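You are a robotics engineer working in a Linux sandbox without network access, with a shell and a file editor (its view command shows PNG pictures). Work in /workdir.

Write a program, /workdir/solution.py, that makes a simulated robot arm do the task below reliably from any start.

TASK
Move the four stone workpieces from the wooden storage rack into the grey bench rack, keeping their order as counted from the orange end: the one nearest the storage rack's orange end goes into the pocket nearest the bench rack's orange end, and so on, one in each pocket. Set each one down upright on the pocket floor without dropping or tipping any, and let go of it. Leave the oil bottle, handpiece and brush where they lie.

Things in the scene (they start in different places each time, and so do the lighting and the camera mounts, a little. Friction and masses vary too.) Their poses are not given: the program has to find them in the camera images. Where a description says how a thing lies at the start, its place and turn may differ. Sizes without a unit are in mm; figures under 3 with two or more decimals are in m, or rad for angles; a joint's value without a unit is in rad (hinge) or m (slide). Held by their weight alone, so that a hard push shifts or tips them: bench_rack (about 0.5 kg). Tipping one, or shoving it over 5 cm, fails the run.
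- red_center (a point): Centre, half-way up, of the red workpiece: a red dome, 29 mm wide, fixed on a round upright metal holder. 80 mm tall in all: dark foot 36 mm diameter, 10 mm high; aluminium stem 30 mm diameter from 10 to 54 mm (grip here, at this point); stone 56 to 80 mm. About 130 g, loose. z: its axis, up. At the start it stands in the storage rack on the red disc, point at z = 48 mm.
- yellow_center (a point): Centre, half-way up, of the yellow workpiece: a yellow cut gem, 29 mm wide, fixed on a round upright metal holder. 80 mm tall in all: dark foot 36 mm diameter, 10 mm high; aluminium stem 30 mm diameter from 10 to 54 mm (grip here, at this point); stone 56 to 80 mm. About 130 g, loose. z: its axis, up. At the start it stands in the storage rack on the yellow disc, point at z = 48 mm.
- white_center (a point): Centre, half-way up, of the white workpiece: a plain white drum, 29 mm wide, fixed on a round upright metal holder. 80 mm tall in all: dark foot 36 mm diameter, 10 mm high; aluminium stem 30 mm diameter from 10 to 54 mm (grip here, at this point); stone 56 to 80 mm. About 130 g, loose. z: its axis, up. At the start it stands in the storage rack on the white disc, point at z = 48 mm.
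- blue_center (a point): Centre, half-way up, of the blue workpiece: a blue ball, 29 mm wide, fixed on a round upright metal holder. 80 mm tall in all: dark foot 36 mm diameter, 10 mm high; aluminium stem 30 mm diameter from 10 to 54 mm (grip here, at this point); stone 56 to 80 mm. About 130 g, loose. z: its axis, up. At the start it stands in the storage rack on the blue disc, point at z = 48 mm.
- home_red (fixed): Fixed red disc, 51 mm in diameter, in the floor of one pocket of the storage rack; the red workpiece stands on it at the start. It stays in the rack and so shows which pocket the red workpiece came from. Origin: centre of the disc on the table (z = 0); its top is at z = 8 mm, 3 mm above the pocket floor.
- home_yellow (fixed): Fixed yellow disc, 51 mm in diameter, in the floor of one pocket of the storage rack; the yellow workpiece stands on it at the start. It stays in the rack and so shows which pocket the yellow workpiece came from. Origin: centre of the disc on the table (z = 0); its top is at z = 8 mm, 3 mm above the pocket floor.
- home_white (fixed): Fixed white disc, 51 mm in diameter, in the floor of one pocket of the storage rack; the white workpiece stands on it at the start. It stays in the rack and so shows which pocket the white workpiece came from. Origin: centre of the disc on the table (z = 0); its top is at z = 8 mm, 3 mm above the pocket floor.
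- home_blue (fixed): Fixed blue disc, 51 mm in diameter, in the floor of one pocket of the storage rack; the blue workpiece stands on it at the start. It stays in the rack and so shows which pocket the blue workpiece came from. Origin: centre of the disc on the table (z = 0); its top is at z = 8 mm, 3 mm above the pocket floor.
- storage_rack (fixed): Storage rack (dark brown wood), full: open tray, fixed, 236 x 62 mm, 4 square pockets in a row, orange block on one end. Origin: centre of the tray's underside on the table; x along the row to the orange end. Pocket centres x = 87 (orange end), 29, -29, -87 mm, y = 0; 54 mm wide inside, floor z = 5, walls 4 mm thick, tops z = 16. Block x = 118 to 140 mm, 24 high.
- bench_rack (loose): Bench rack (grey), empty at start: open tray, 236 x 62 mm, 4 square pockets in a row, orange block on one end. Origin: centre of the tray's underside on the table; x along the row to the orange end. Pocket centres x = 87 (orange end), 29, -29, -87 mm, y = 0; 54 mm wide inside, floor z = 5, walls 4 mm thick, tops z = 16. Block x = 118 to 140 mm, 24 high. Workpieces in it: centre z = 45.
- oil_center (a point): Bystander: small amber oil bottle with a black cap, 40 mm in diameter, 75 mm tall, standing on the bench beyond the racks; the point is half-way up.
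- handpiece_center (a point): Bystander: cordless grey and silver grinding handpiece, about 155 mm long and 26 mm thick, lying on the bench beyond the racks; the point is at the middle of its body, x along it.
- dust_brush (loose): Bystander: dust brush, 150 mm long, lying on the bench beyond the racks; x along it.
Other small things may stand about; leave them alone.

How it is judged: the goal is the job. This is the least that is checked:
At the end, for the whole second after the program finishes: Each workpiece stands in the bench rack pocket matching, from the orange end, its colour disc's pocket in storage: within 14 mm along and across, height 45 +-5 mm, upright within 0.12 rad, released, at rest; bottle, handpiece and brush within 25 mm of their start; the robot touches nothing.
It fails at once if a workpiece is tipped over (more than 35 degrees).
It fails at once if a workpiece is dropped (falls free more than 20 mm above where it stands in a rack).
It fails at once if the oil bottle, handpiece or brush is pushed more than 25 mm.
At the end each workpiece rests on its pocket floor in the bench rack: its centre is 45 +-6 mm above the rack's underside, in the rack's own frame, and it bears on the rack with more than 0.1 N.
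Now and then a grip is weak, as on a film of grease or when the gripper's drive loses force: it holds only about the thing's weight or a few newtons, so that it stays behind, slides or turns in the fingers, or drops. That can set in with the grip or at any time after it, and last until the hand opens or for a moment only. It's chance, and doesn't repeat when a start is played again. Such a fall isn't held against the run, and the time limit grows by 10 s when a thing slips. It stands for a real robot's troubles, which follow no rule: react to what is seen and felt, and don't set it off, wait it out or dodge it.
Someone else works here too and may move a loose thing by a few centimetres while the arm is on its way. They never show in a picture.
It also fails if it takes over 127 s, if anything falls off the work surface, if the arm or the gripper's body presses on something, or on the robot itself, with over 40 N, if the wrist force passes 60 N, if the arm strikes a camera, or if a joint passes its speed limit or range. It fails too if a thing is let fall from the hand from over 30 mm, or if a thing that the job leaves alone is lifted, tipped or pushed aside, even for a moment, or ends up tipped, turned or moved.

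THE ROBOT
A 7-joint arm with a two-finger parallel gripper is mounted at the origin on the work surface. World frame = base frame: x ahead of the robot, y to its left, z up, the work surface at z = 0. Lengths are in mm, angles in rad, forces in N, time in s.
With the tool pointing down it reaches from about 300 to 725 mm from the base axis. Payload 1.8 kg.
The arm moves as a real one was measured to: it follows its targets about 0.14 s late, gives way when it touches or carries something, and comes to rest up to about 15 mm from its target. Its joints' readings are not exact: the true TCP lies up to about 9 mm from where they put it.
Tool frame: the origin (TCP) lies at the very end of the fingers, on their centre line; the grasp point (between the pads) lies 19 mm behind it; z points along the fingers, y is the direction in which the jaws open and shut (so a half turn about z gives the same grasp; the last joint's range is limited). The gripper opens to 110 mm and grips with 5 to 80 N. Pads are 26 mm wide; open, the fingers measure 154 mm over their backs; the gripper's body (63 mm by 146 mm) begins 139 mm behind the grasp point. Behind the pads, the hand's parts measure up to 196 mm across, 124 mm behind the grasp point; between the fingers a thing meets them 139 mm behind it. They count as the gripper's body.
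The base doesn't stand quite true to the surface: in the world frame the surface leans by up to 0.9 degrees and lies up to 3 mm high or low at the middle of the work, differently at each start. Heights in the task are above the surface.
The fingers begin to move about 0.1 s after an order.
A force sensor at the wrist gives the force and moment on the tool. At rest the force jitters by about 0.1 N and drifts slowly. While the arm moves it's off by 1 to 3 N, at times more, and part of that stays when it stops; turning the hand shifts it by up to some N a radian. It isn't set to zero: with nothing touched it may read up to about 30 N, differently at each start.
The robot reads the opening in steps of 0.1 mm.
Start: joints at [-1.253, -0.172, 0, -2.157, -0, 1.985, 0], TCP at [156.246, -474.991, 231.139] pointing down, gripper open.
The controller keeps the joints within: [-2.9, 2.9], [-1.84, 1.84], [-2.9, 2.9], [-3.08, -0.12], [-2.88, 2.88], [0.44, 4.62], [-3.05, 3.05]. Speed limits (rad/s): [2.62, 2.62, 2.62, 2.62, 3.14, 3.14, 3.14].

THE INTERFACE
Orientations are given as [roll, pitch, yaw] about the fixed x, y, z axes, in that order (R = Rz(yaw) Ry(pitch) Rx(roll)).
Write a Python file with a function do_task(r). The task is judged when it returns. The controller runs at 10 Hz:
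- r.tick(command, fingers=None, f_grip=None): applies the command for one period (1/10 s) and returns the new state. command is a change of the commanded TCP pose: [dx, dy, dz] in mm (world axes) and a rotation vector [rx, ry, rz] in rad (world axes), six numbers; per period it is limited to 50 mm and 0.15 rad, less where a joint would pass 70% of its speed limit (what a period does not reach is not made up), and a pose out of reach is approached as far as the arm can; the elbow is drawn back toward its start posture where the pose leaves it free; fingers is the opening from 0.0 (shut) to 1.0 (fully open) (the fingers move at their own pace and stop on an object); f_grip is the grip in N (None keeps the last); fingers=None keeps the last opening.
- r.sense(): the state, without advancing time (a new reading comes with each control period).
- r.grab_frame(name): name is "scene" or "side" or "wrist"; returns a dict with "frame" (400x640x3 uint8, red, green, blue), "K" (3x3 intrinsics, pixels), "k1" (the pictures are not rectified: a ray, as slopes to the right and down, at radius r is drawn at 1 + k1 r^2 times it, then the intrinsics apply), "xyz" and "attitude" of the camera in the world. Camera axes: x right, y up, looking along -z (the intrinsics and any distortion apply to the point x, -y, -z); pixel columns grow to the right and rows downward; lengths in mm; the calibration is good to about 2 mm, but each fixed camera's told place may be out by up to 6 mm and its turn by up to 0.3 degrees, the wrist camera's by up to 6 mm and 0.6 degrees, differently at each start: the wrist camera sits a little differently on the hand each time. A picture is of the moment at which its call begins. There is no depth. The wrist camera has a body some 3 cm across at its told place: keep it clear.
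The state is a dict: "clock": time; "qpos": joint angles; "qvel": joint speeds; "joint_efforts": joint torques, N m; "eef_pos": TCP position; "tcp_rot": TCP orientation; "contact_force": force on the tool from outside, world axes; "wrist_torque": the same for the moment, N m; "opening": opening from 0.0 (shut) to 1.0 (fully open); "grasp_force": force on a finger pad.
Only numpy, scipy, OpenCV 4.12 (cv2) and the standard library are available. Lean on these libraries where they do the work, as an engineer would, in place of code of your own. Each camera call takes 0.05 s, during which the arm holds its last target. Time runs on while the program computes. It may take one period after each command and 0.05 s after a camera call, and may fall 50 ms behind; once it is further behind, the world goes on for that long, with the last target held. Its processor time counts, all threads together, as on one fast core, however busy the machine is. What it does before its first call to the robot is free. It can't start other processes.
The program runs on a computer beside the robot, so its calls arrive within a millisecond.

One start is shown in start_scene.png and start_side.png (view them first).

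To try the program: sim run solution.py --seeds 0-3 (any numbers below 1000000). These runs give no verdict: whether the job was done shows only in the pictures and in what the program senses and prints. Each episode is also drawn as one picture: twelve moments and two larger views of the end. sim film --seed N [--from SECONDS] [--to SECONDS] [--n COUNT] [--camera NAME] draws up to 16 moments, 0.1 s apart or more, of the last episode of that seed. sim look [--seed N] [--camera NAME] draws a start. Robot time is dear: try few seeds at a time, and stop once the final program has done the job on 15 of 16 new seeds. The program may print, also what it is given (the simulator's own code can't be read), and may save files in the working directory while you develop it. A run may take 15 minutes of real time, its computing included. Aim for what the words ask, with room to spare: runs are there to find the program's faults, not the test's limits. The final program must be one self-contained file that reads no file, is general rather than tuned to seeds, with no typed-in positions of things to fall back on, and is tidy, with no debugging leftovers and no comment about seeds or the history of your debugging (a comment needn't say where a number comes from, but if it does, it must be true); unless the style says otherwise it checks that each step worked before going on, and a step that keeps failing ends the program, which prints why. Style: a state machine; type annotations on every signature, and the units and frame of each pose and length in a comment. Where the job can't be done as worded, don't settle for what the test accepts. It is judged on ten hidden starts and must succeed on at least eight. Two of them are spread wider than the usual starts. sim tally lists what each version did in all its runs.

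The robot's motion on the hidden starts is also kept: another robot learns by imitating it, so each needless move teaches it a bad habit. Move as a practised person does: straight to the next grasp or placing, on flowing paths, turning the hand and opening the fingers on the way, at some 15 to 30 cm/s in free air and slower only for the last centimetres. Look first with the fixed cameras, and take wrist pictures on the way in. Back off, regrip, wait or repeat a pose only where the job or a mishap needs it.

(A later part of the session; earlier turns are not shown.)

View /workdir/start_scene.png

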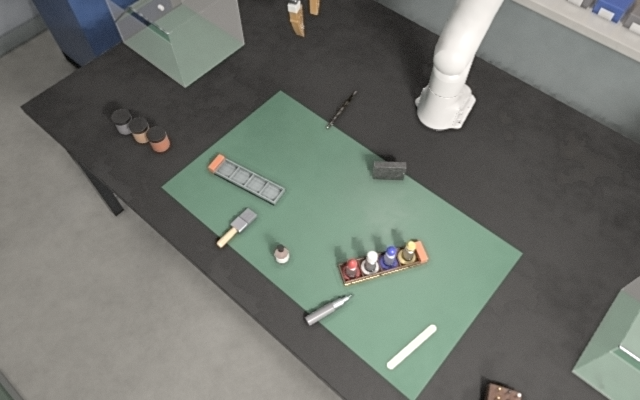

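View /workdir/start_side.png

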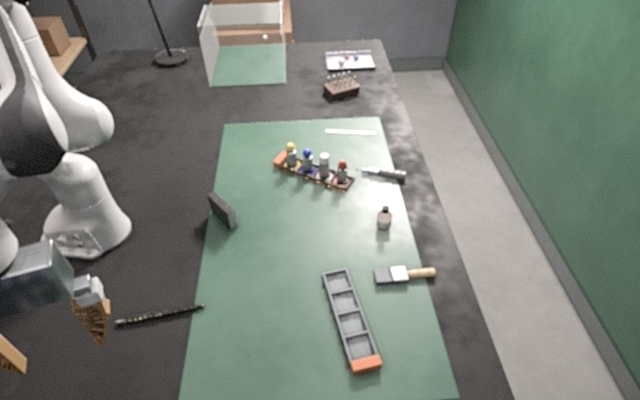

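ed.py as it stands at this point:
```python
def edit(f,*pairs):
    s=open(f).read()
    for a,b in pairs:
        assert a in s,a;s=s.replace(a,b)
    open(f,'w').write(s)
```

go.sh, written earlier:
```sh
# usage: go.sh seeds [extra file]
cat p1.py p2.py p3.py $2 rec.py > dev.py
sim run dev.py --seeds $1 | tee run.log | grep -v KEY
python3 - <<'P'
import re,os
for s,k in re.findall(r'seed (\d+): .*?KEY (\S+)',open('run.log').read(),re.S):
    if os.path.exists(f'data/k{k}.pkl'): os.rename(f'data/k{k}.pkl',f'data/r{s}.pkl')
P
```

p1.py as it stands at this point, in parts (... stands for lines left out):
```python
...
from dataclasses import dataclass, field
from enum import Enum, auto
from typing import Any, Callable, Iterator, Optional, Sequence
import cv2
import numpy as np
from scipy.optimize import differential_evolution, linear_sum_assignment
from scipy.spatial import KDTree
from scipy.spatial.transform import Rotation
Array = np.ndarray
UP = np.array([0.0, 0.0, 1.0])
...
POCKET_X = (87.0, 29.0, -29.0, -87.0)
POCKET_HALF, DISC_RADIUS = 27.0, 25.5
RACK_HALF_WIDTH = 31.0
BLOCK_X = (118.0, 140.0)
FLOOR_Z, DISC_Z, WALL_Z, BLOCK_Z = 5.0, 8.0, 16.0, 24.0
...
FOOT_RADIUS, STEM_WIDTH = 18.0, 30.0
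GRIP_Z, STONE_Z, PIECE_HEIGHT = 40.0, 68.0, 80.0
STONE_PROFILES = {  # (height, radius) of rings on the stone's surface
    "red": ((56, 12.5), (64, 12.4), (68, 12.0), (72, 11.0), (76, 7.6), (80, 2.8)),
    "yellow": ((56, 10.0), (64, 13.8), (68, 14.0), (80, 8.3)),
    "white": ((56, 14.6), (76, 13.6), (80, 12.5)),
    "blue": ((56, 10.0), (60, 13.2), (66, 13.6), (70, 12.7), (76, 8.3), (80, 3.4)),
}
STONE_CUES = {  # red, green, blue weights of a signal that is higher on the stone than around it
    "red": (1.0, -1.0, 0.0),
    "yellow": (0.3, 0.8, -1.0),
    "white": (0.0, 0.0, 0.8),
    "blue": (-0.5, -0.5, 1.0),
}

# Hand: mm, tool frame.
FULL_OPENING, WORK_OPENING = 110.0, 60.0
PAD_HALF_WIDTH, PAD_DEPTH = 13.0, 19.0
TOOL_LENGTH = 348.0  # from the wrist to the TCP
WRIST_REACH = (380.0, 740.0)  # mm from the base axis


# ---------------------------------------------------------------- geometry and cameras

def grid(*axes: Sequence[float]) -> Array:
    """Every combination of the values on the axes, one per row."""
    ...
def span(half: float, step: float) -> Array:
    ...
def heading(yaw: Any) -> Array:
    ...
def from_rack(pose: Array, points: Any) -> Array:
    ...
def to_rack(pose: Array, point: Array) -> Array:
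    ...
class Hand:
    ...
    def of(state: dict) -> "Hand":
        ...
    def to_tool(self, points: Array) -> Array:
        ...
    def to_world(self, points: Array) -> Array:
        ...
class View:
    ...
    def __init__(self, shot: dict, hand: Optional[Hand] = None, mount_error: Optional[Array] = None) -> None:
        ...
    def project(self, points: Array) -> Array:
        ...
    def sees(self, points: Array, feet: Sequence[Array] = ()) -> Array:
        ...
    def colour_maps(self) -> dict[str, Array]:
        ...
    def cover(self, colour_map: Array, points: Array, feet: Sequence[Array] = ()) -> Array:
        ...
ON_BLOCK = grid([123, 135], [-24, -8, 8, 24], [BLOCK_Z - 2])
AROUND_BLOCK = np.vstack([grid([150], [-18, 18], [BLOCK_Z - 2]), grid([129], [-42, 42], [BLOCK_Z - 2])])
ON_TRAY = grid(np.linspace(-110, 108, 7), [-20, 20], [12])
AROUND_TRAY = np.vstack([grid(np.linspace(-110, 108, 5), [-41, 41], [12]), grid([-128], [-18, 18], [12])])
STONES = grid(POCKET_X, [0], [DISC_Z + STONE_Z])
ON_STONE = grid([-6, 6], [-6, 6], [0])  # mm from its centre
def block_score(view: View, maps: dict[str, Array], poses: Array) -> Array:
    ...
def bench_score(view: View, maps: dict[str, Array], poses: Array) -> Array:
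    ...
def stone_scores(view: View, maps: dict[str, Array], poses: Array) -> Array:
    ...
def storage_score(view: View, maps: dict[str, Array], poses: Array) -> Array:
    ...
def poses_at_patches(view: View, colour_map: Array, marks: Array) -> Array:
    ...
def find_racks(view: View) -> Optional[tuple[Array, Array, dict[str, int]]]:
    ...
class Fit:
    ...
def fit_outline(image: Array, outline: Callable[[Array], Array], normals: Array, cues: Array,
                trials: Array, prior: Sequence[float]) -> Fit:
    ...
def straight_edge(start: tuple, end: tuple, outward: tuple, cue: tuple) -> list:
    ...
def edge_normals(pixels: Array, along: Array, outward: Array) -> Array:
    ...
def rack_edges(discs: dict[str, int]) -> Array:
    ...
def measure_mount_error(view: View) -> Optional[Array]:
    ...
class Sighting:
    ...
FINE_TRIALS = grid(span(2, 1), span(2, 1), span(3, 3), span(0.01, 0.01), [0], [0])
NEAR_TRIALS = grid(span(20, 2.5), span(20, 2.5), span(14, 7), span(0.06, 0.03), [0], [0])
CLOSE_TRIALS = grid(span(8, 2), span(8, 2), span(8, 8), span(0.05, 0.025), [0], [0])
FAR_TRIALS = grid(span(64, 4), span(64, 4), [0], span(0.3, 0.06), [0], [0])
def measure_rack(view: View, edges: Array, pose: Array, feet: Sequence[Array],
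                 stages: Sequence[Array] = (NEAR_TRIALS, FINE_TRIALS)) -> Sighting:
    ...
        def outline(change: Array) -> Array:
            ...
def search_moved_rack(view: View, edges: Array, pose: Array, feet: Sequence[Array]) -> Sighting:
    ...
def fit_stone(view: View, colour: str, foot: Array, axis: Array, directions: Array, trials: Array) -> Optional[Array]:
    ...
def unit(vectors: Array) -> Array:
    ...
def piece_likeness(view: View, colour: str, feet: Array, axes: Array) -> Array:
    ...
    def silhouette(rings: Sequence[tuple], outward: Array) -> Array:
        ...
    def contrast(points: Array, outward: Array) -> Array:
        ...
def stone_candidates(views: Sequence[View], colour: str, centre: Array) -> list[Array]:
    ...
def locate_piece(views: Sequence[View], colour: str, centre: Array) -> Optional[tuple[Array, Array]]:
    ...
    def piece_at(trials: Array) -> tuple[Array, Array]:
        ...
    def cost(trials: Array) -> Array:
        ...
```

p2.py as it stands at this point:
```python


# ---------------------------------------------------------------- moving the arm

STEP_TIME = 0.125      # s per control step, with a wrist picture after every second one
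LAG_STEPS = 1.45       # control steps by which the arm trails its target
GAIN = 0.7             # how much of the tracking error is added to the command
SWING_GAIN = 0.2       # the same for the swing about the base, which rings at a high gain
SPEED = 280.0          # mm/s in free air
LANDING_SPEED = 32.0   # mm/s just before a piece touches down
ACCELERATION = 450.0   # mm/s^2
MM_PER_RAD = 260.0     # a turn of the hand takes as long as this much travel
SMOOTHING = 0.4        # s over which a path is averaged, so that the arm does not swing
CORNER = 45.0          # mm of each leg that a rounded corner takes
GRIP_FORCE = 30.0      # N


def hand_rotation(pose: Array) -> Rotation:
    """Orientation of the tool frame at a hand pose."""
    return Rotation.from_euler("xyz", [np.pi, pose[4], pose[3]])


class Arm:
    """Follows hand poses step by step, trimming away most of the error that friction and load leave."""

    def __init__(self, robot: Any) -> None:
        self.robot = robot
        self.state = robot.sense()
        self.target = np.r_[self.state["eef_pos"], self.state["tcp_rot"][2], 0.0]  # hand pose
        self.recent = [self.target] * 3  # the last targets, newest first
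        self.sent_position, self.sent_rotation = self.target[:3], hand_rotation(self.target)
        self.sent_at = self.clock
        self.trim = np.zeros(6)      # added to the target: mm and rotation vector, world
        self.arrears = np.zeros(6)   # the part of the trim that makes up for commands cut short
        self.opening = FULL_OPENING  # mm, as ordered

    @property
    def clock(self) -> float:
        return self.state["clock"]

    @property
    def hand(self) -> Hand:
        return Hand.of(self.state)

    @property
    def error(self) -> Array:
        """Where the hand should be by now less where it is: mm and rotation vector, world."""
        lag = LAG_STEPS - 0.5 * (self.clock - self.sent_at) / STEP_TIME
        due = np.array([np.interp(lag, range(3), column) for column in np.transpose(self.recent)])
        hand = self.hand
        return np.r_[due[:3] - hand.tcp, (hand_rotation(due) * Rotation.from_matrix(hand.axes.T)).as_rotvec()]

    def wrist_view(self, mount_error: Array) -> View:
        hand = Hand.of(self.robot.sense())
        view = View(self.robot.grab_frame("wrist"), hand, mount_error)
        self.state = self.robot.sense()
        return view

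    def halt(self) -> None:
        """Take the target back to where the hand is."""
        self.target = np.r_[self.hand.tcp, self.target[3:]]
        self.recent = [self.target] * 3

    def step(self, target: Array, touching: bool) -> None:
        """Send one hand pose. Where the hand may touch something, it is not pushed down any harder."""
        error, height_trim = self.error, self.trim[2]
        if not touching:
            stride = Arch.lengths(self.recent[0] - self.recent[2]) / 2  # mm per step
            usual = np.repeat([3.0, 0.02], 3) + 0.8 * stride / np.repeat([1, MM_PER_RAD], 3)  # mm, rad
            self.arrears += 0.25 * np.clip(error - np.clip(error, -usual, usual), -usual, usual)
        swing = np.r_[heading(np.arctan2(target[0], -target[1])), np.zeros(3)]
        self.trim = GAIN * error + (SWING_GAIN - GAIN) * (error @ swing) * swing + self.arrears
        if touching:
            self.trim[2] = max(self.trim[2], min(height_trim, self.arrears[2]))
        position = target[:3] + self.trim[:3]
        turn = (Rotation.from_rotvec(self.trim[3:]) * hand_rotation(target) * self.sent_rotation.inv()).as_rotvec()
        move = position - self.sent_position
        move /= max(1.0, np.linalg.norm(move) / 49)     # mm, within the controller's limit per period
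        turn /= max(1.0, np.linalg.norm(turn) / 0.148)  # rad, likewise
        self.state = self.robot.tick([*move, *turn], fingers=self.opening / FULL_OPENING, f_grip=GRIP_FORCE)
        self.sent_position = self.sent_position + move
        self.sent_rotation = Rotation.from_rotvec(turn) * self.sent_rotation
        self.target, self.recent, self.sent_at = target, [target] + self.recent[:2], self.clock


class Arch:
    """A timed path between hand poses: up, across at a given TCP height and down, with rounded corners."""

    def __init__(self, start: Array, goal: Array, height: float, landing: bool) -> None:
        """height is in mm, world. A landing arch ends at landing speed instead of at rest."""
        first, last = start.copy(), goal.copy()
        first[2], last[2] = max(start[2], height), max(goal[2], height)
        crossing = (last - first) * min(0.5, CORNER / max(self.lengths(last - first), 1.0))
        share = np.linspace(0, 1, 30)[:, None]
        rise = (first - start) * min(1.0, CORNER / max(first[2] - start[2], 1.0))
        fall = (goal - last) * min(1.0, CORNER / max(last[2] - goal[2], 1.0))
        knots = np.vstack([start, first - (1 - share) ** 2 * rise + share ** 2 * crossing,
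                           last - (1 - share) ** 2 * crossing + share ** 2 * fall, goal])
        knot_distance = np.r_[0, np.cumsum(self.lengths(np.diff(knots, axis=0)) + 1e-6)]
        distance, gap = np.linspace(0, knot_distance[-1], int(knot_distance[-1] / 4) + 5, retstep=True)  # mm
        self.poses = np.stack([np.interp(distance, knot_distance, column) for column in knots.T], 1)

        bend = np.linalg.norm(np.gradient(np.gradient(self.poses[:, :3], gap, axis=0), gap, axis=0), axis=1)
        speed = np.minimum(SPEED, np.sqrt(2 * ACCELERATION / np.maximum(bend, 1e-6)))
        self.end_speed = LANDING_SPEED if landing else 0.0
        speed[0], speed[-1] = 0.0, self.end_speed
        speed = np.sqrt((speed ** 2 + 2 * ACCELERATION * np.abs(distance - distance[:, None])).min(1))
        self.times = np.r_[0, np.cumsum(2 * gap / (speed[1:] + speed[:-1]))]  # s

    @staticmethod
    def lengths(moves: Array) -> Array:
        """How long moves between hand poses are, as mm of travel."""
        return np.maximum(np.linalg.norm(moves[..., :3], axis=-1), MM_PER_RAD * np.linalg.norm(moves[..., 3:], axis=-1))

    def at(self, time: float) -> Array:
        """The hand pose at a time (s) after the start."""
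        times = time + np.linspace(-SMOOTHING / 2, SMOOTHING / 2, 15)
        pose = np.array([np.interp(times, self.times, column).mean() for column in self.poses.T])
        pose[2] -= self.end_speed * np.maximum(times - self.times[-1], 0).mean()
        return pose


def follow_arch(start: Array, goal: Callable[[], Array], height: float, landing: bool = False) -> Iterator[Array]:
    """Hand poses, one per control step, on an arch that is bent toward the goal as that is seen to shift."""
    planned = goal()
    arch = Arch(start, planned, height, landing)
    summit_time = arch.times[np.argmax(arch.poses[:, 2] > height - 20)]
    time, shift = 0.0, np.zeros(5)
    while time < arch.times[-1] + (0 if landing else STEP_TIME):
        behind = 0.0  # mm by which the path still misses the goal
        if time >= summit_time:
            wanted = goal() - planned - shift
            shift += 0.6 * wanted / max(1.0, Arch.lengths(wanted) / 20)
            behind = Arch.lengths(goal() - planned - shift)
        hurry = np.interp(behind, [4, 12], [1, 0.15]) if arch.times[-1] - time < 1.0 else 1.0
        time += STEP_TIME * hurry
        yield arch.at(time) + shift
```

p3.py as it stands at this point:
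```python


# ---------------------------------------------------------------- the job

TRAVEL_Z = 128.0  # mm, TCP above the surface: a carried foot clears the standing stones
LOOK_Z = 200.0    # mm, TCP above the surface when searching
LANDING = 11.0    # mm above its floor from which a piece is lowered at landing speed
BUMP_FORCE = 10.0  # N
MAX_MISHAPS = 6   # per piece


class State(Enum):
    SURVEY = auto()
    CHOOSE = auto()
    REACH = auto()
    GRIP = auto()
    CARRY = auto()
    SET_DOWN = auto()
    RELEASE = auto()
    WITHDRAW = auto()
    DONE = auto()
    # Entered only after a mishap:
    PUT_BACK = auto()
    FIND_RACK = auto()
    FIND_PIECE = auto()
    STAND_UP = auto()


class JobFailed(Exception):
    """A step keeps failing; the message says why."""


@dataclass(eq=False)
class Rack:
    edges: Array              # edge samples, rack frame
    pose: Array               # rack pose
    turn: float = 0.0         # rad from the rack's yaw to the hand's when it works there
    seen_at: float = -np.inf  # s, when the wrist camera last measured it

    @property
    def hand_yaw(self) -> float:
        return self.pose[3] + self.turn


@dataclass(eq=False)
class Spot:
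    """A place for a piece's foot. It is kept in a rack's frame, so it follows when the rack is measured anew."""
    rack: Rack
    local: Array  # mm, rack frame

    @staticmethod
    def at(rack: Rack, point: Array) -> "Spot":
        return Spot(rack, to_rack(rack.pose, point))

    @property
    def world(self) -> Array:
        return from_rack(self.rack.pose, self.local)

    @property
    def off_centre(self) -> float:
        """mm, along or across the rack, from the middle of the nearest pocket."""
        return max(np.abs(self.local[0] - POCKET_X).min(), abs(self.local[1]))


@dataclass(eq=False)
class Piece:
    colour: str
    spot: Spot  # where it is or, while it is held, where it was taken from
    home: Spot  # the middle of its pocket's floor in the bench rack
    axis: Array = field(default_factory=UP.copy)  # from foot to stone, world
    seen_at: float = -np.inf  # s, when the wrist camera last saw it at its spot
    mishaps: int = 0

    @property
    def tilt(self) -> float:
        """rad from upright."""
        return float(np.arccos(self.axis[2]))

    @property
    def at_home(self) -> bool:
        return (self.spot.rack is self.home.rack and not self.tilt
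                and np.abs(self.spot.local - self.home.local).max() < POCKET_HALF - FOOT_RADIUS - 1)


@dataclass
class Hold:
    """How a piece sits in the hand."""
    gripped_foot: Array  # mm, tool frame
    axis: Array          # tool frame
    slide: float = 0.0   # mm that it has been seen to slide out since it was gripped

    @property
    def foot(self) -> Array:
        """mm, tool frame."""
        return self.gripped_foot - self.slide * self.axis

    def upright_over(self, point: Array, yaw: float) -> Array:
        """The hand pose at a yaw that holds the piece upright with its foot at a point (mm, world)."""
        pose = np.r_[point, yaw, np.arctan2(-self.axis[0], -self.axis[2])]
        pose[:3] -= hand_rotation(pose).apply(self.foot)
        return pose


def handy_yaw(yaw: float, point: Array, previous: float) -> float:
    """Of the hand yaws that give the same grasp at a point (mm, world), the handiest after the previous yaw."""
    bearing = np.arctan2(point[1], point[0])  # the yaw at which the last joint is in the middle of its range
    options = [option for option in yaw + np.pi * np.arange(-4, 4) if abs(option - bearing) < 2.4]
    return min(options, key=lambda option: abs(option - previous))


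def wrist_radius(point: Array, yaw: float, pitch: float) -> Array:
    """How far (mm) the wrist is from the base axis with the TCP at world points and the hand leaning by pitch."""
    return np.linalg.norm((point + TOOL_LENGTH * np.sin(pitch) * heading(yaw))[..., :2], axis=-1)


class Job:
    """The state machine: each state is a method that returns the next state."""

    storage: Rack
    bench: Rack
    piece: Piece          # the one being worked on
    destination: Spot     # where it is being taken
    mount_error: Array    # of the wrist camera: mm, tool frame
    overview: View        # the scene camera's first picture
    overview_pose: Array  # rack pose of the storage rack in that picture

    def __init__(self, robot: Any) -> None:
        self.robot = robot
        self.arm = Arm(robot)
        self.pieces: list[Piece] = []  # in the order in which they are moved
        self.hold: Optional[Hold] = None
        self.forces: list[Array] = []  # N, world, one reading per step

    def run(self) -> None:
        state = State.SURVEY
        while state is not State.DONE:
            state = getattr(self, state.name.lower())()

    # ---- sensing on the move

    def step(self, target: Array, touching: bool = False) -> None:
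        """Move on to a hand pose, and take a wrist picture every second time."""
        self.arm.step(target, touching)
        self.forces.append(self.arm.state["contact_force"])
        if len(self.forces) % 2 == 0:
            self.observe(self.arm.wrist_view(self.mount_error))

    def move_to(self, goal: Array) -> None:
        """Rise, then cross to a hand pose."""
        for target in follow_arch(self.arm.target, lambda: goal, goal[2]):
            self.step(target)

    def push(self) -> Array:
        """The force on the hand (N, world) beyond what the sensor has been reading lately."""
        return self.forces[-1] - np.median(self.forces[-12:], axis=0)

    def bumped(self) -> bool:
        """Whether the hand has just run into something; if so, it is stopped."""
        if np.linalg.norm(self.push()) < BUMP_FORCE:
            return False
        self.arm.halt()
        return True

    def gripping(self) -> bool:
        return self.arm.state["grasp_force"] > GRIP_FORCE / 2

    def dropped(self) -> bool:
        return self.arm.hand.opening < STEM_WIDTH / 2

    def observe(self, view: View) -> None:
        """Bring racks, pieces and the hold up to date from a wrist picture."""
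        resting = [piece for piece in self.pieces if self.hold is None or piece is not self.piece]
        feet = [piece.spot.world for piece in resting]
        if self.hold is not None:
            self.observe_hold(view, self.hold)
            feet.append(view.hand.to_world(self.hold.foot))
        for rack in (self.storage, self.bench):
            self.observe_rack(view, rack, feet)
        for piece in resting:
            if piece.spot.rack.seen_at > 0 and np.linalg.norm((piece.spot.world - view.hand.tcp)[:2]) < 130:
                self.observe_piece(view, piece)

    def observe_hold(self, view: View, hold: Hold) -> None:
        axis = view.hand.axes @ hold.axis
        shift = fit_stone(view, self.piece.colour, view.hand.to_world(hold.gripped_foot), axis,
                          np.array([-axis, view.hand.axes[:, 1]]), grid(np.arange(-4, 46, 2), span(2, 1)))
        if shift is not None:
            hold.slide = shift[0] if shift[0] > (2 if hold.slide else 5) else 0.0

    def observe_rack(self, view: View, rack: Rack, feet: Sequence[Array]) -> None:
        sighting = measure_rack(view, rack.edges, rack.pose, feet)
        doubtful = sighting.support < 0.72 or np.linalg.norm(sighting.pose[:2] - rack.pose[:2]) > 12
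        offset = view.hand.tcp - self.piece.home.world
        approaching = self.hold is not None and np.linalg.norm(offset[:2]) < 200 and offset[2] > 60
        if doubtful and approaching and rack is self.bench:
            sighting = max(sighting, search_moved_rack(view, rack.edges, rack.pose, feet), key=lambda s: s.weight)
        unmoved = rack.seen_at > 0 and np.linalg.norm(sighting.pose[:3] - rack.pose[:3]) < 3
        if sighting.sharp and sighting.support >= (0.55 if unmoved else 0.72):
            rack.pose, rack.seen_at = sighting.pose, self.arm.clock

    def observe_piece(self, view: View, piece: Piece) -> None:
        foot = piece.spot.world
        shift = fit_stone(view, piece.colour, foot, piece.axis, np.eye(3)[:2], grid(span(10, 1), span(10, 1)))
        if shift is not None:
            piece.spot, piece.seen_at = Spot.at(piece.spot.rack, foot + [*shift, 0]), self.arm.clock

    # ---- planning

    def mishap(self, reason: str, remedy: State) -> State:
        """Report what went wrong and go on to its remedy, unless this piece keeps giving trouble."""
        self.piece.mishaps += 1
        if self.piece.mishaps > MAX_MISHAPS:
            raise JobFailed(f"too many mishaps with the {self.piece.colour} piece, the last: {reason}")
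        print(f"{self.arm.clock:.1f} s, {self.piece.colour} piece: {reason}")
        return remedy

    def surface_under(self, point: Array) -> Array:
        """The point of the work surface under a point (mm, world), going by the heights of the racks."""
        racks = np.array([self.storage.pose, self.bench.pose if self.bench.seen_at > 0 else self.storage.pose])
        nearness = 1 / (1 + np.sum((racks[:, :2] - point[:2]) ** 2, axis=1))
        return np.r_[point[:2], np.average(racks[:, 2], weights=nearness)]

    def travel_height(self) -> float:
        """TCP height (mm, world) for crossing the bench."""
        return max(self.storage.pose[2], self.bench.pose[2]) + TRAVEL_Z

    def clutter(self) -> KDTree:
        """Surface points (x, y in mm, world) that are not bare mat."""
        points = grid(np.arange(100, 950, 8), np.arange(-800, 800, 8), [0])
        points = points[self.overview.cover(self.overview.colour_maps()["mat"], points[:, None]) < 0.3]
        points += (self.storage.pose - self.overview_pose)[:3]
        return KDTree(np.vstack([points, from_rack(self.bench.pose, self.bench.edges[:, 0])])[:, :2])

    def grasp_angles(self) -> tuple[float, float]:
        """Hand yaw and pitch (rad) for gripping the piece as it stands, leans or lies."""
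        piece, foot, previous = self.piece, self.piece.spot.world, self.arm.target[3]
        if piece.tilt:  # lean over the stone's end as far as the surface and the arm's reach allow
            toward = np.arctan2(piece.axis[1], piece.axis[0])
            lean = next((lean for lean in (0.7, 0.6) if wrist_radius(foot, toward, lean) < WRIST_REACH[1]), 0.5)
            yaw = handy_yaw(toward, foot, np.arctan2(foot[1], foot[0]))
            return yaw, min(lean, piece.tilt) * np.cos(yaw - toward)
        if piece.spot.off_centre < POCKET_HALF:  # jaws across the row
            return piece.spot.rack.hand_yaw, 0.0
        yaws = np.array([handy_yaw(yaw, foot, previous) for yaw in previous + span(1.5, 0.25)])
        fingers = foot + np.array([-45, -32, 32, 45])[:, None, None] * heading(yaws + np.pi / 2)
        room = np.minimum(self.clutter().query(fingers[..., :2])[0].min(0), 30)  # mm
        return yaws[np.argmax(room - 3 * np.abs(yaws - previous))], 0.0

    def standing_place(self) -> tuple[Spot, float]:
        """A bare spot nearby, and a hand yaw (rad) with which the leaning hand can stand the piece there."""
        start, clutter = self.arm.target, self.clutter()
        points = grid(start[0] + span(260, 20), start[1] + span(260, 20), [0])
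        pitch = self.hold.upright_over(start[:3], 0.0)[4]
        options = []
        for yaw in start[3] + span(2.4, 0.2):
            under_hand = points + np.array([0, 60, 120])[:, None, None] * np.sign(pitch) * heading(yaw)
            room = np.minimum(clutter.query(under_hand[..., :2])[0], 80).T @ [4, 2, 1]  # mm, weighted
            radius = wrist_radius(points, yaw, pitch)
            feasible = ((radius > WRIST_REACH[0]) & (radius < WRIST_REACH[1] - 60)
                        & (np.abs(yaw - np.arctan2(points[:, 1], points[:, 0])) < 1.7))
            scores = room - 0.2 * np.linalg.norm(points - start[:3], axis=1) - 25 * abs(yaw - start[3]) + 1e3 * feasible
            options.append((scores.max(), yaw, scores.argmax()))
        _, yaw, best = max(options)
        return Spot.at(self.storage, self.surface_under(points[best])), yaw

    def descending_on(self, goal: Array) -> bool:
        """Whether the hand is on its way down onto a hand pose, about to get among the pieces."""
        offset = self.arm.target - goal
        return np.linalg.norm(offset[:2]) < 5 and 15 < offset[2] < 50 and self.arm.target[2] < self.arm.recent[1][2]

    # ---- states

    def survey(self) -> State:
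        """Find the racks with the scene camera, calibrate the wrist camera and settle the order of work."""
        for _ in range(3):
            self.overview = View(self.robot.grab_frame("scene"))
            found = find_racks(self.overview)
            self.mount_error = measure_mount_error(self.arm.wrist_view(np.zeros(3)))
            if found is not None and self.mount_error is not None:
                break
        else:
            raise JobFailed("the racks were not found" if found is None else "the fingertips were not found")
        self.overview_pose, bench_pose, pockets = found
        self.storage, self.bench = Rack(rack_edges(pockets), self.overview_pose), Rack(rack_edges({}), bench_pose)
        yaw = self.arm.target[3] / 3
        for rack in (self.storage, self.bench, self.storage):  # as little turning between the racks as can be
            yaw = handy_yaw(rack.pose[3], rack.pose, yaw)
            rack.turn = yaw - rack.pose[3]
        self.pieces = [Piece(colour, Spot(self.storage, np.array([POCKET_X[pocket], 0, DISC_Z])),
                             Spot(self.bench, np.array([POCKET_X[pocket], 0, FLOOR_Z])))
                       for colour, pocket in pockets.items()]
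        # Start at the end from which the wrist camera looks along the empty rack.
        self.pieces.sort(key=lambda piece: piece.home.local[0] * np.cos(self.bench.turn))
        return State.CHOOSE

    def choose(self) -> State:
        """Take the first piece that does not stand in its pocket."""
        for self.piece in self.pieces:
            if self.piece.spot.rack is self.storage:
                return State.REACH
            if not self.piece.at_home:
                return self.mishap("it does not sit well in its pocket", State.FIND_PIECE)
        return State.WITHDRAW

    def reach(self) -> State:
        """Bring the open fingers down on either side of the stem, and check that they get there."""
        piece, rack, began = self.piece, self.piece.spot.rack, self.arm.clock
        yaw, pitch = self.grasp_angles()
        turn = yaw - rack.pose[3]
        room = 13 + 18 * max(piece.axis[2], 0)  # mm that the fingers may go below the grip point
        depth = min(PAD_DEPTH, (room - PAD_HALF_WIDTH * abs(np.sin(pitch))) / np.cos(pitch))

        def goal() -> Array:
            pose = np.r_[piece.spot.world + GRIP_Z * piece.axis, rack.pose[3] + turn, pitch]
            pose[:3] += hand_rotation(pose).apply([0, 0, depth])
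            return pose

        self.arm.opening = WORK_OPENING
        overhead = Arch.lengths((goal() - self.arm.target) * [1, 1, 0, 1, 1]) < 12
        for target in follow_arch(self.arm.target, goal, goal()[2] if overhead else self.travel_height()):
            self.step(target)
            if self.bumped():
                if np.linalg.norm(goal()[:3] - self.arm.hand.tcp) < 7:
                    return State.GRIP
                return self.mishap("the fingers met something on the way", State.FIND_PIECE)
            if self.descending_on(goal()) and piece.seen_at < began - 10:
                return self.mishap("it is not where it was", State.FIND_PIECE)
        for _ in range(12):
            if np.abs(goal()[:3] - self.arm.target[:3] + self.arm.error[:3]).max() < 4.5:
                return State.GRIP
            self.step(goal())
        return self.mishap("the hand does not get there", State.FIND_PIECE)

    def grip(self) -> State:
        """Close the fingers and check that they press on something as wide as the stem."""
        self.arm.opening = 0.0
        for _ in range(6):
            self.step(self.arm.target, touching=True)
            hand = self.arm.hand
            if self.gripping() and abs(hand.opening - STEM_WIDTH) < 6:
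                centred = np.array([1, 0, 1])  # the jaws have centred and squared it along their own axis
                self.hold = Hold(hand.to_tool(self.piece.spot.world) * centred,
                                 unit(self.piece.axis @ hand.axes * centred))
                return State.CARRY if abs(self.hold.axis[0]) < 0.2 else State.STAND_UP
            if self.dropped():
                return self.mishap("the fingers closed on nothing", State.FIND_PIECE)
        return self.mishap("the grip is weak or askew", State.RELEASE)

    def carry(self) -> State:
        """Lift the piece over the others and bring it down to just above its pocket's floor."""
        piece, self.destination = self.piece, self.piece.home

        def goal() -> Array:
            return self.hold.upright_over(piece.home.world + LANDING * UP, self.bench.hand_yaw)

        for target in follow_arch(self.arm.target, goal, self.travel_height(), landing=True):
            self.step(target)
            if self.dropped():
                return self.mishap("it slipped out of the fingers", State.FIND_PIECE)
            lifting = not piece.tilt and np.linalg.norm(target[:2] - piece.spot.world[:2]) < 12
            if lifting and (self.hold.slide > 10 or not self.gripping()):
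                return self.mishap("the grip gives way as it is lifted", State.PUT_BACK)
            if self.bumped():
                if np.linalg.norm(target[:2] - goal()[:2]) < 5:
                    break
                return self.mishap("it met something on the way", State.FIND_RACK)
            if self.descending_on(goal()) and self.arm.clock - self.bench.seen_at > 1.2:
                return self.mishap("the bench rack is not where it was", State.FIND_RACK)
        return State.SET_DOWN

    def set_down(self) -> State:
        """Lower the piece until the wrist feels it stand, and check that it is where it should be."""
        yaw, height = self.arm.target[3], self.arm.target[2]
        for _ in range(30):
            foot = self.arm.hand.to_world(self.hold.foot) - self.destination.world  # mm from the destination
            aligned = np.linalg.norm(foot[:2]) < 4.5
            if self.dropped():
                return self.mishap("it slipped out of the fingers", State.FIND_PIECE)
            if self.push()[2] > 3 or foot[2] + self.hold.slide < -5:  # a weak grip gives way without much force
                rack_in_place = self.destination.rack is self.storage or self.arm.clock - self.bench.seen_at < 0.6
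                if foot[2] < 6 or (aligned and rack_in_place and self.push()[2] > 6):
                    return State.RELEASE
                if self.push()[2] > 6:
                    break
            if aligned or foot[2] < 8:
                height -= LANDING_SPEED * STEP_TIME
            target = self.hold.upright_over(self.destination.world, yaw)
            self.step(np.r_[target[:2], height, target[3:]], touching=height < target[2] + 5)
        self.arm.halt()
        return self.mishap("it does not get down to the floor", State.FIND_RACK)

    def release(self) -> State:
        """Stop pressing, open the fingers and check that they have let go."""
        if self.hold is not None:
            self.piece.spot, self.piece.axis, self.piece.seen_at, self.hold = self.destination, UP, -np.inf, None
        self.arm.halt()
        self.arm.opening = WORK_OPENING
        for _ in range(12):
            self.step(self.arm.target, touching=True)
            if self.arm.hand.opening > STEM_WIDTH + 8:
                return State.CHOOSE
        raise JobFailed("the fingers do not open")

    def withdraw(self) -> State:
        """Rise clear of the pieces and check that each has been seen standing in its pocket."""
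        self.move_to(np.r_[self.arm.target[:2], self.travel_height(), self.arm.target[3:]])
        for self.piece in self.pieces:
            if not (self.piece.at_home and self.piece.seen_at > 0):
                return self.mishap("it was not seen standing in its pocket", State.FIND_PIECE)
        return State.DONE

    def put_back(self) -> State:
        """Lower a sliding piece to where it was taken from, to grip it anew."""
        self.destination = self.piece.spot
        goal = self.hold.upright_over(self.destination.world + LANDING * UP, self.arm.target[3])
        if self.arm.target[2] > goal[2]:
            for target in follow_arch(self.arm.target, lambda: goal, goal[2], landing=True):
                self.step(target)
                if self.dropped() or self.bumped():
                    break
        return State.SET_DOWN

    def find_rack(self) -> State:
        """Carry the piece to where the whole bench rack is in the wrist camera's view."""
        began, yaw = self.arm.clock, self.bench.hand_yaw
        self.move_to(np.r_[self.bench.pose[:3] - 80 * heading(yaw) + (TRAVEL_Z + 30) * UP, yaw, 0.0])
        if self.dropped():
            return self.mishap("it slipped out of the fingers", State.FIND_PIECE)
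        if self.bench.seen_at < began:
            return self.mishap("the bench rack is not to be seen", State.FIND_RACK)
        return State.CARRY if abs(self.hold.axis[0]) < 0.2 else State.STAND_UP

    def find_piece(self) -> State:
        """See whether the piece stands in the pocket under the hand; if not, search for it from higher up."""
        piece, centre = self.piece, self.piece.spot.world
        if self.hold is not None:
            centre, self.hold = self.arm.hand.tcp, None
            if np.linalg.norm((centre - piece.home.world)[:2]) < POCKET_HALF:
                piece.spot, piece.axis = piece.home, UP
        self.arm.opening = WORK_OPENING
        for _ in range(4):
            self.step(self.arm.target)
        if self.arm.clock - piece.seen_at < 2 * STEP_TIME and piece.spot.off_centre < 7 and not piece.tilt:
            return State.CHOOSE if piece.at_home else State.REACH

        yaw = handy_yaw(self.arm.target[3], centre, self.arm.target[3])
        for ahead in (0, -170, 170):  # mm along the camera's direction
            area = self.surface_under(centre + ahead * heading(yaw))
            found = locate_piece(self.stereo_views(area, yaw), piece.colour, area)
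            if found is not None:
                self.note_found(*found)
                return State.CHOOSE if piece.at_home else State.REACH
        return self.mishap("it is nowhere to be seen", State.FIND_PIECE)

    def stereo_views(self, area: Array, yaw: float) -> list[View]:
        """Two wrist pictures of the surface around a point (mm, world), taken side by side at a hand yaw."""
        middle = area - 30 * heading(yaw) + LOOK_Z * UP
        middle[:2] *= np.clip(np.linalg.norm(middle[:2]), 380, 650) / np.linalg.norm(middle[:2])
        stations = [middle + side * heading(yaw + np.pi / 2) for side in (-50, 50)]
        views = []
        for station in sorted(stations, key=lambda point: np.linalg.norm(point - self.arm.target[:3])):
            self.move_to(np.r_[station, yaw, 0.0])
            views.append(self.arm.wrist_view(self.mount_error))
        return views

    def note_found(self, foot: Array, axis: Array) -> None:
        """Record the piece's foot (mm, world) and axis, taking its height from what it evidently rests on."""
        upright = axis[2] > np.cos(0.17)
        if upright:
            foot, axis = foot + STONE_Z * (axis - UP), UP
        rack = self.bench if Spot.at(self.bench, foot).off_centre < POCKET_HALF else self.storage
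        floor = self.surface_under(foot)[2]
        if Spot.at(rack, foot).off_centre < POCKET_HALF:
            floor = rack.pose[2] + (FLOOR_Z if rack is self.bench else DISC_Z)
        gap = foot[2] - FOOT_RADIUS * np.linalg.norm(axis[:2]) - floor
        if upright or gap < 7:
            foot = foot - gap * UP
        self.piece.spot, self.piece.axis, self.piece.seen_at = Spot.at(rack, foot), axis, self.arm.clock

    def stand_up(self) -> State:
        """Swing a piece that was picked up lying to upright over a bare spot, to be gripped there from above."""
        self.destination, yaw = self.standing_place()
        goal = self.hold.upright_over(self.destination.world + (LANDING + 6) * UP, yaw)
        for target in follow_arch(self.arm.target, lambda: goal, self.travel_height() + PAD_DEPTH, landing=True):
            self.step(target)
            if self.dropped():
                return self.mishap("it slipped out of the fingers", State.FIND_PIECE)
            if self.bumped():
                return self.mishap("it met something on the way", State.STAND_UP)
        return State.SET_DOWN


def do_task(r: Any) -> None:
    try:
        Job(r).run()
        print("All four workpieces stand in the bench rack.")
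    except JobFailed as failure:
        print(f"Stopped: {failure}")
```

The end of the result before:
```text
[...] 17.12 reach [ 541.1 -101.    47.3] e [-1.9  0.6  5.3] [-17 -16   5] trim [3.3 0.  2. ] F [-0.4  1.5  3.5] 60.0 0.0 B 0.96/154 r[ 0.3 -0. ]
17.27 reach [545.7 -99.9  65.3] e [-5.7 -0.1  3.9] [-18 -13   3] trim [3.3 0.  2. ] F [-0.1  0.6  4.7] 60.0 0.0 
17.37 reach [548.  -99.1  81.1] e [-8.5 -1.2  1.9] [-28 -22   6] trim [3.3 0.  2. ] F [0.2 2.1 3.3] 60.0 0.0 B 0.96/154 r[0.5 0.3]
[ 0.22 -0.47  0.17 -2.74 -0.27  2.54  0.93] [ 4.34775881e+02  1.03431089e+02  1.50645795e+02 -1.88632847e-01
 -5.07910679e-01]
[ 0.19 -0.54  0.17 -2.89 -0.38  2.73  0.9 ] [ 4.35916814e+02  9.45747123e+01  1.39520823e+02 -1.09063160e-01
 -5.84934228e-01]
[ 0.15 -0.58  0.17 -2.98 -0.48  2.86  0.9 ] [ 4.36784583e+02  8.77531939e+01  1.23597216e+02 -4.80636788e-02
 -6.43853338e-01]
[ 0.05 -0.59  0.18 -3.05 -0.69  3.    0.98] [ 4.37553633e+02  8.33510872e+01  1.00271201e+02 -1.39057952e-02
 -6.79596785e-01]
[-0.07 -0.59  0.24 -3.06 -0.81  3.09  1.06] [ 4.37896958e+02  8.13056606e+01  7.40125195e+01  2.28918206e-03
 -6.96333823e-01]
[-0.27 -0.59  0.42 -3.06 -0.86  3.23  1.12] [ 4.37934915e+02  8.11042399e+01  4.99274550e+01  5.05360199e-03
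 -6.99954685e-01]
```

```bash
cd /workdir; python3 - <<'E'
from ed import edit
edit('p1.py',("(380.0, 740.0)","(350.0, 740.0)"))
edit('p2.py',("np.repeat([3.0, 0.02], 3)","np.repeat([2.5, 0.02], 3)"))
edit('p3.py',
("""            lean = next((lean for lean in (0.7, 0.6) if wrist_radius(foot, toward, lean) < WRIST_REACH[1]), 0.5)
""","""            leans = np.minimum(piece.tilt, PICK_LEAN - np.array([0, 0.1, 0.2]))
            lean = next((lean for lean in leans if reach_margin(foot + GRIP_Z * piece.axis, toward, lean) > 0), 0.0)
"""),("min(lean, piece.tilt) * np.cos","lean * np.cos"),
('''def wrist_radius(point: Array, yaw: float, pitch: float) -> Array:
    """How far (mm) the wrist is from the base axis with the TCP at world points and the hand leaning by pitch."""
    return np.linalg.norm((point + TOOL_LENGTH * np.sin(pitch) * heading(yaw))[..., :2], axis=-1)
''','''def reach_margin(points: Array, yaw: float, pitch: float) -> Array:
    """By how much (mm) the wrist is within its reach, with the TCP at world points and the hand leaning by pitch."""
    radius = np.linalg.norm((points + TOOL_LENGTH * np.sin(pitch) * heading(yaw))[..., :2], axis=-1)
    return np.minimum(radius - WRIST_REACH[0], WRIST_REACH[1] - radius)
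'''),
("BUMP_FORCE = 10.0  # N\n","BUMP_FORCE = 10.0  # N\nPICK_LEAN = 0.7   # rad that the hand leans to pick up a lying piece\nMAX_LEAN = 1.1    # rad that it may lean to stand the piece up\n"),
('''    slide: float = 0.0 ''','''    pitch: float         # rad, of the hand when it sets the piece down
    slide: float = 0.0 '''),
("upright_over","pose_for"),("that holds the piece upright with its foot at","that sets the piece down with its foot at"),
("np.arctan2(-self.axis[0], -self.axis[2])]","self.pitch]"),
("""                self.hold = Hold(hand.to_tool(self.piece.spot.world) * centred,
                                 unit(self.piece.axis @ hand.axes * centred))
""","""                axis = unit(self.piece.axis @ hand.axes * centred)
                self.hold = Hold(hand.to_tool(self.piece.spot.world) * centred, axis, np.arctan2(-axis[0], -axis[2]))
"""),
('''    def standing_place(self) -> tuple[Spot, float]:
        """A bare spot nearby, and a hand yaw (rad) with which the leaning hand can stand the piece there."""''','''    def bare_place(self, pitch: float) -> tuple[Array, float]:
        """A bare surface point nearby (mm, world), and a yaw (rad) at which the hand can lean there by pitch."""'''),
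("        pitch = self.hold.pose_for(start[:3], 0.0)[4]\n",""),
("""            radius = wrist_radius(points, yaw, pitch)
            feasible = ((radius > WRIST_REACH[0]) & (radius < WRIST_REACH[1] - 60)
""","""            feasible = ((reach_margin(points, yaw, pitch) > 60) & (reach_margin(points, yaw, 0.0) > 60)
"""),
("return Spot.at(self.storage, self.surface_under(points[best])), yaw","return self.surface_under(points[best]), yaw"),
('''        """Swing a piece that was picked up lying to upright over a bare spot, to be gripped there from above."""
        self.destination, yaw = self.standing_place()
        goal = self.hold.pose_for(self.destination.world + (LANDING + 6) * UP, yaw)
''','''        """Swing a piece that was picked up lying to upright over a bare spot, to be gripped there from above.

        If the hand would have to lean too far, the piece is first laid down facing a handier way.
        """
        hold, side = self.hold, np.sign(-self.hold.axis[0])
        if -hold.axis[2] > np.cos(MAX_LEAN):
            foot, yaw = self.bare_place(hold.pitch)
        else:
            hold.pitch = side * np.arcsin(hold.axis[2])
            middle, yaw = self.bare_place(-side * PICK_LEAN)
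            foot = middle + side * GRIP_Z * heading(yaw) + FOOT_RADIUS * UP
        self.destination = Spot.at(self.storage, foot)
        goal = hold.pose_for(foot + 2 * LANDING * UP, yaw)
'''),
("""            self.piece.spot, self.piece.axis, self.piece.seen_at, self.hold = self.destination, UP, -np.inf, None
""","""            axis = self.arm.hand.axes @ self.hold.axis
            self.piece.spot, self.piece.axis = self.destination, UP if axis[2] > 0.5 else axis
            self.piece.seen_at, self.hold = -np.inf, None
"""),
("aligned = np.linalg.norm(foot[:2]) < 4.5","aligned = np.linalg.norm(foot[:2]) < 5.5 or self.destination.off_centre > POCKET_HALF"))
E
sh go.sh 9 inj.py; sed -i 's/^AT=.*/AT=6/' inj.py; sh go.sh 10-11 inj.py;  sed -i 's/^AT=.*/AT=14/' inj.py; sh go.sh 12-13 inj.py
```

```text
seed 9: ran (23.11 s, 0.86 s of it while the program computed)
  peaks (forces smoothed over 0.04 s; joint_speed as a share of its limit): {'wrist_N': 7.55, 'joint_speed': 0.63}; upsets: ['bench_rack was moved 22 mm at 5.0 s']
  printed:
    5.3 s, yellow piece: it slipped out of the fingers
      locate (array([482.1,  98.2,  15.8]), array([-85.3,  52.2,  -1.5])) 0.21
     14.7 release yellow hold [32.8  0.  14.7] 0.0 foot [1.  2.1 0.4] push [ 1.4 -0.7  4.8]
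     20.3 release yellow hold [ 1.5  0.  19.7] 0.0 foot [-0.4  1.3  2. ] push [-1.1 -0.4  5.3]
    All four workpieces stand in the bench rack.
     end yellow [ 0.9 -0.3  0. ] True 21.7
seed 9 drawn, picture: /workdir/pics/film_47_9.png
1 run
seed 10: ran (14.22 s, 0.07 s of it while the program computed)
  peaks (forces smoothed over 0.04 s; joint_speed as a share of its limit): {'wrist_N': 8.02, 'joint_speed': 0.33}
  printed:
    5.1 s, white piece: it slipped out of the fingers
     11.4 release white hold [-2.   0.  21.2] 0.0 foot [-0.2  0.  -1. ] push [-1.2  0.5  6.5]
    All four workpieces stand in the bench rack.
     end white [0.2 0.5 0. ] True 12.8
seed 11: ran (31.02 s, 0.82 s of it while the program computed)
  peaks (forces smoothed over 0.04 s; joint_speed as a share of its limit): {'wrist_N': 9.95, 'joint_speed': 0.67}
  printed:
    5.5 s, yellow piece: it slipped out of the fingers
      locate (array([493.6, 199.4,  13.4]), array([  7.4,  99.2, -10.5])) 0.54
     15.4 release yellow hold [-31.4  -0.   16.4] 0.0 foot [-7.  -2.2  2.5] push [-1.3 -2.1  5.3]
    18.7 s, yellow piece: the fingers closed on nothing
      locate (array([428.8, 381.7,  -5.4]), array([ -2.2,   0.4, 100. ])) 0.15
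     28.4 release yellow hold [ 1.2  0.  21.2] 0.0 foot [-0.7  0.1  1.3] push [-1.7  1.4 10.5]
    All four workpieces stand in the bench rack.
     end yellow [ 0.7 -0.2 -0. ] True 29.6
seed 10 drawn, picture: /workdir/pics/film_49_10.png
seed 11 drawn, picture: /workdir/pics/film_49_11.png
2 run
seed 12: ran (29.8 s, 0.7 s of it while the program computed)
  peaks (forces smoothed over 0.04 s; joint_speed as a share of its limit): {'wrist_N': 8.05, 'joint_speed': 0.49}
  printed:
    6.0 s, blue piece: it slipped out of the fingers
      locate None 0.02
      locate (array([451.4,  -3.8,  16.1]), array([  1.2, -99.3,  11.5])) 0.48
     19.4 release blue hold [-28.  -0.  20.] 0.0 foot [-2.4 -2.4 14. ] push [-0.5  1.3  6.4]
     27.0 release blue hold [-3.8  0.  22.2] 0.0 foot [ 0.6 -3.7 -0.3] push [-3.2  0.2 11.7]
    All four workpieces stand in the bench rack.
     end blue [ 1.3  2.7 -0. ] True 28.4
seed 13: ran (29.96 s, 0.51 s of it while the program computed)
  peaks (forces smoothed over 0.04 s; joint_speed as a share of its limit): {'wrist_N': 6.94, 'joint_speed': 0.67}; upsets: ['bench_rack was moved 32 mm at 4.6 s']
  printed:
    5.5 s, blue piece: it slipped out of the fingers
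      locate (array([475.5, 145.3,  18.6]), array([82.1, 56.8,  5.5])) 0.18
     14.7 release blue hold [-29.4   0.   16.9] 0.0 foot [-10.6   6.8  10.9] push [-0.8 -0.6  6.9]
    19.0 s, blue piece: the hand does not get there
      locate (array([653.3, 133.6,   1.9]), array([  1. ,  -2.4, 100. ])) 0.19
     27.3 release blue hold [-2.1  0.  24.2] 0.0 foot [ 0.7 -0.5 -2.4] push [-0.2 -0.5  3.4]
    All four workpieces stand in the bench rack.
     end blue [-2.3  2.  -0. ] True 28.6
seed 12 drawn, picture: /workdir/pics/film_51_12.png
seed 13 drawn, picture: /workdir/pics/film_51_13.png
2 run
```

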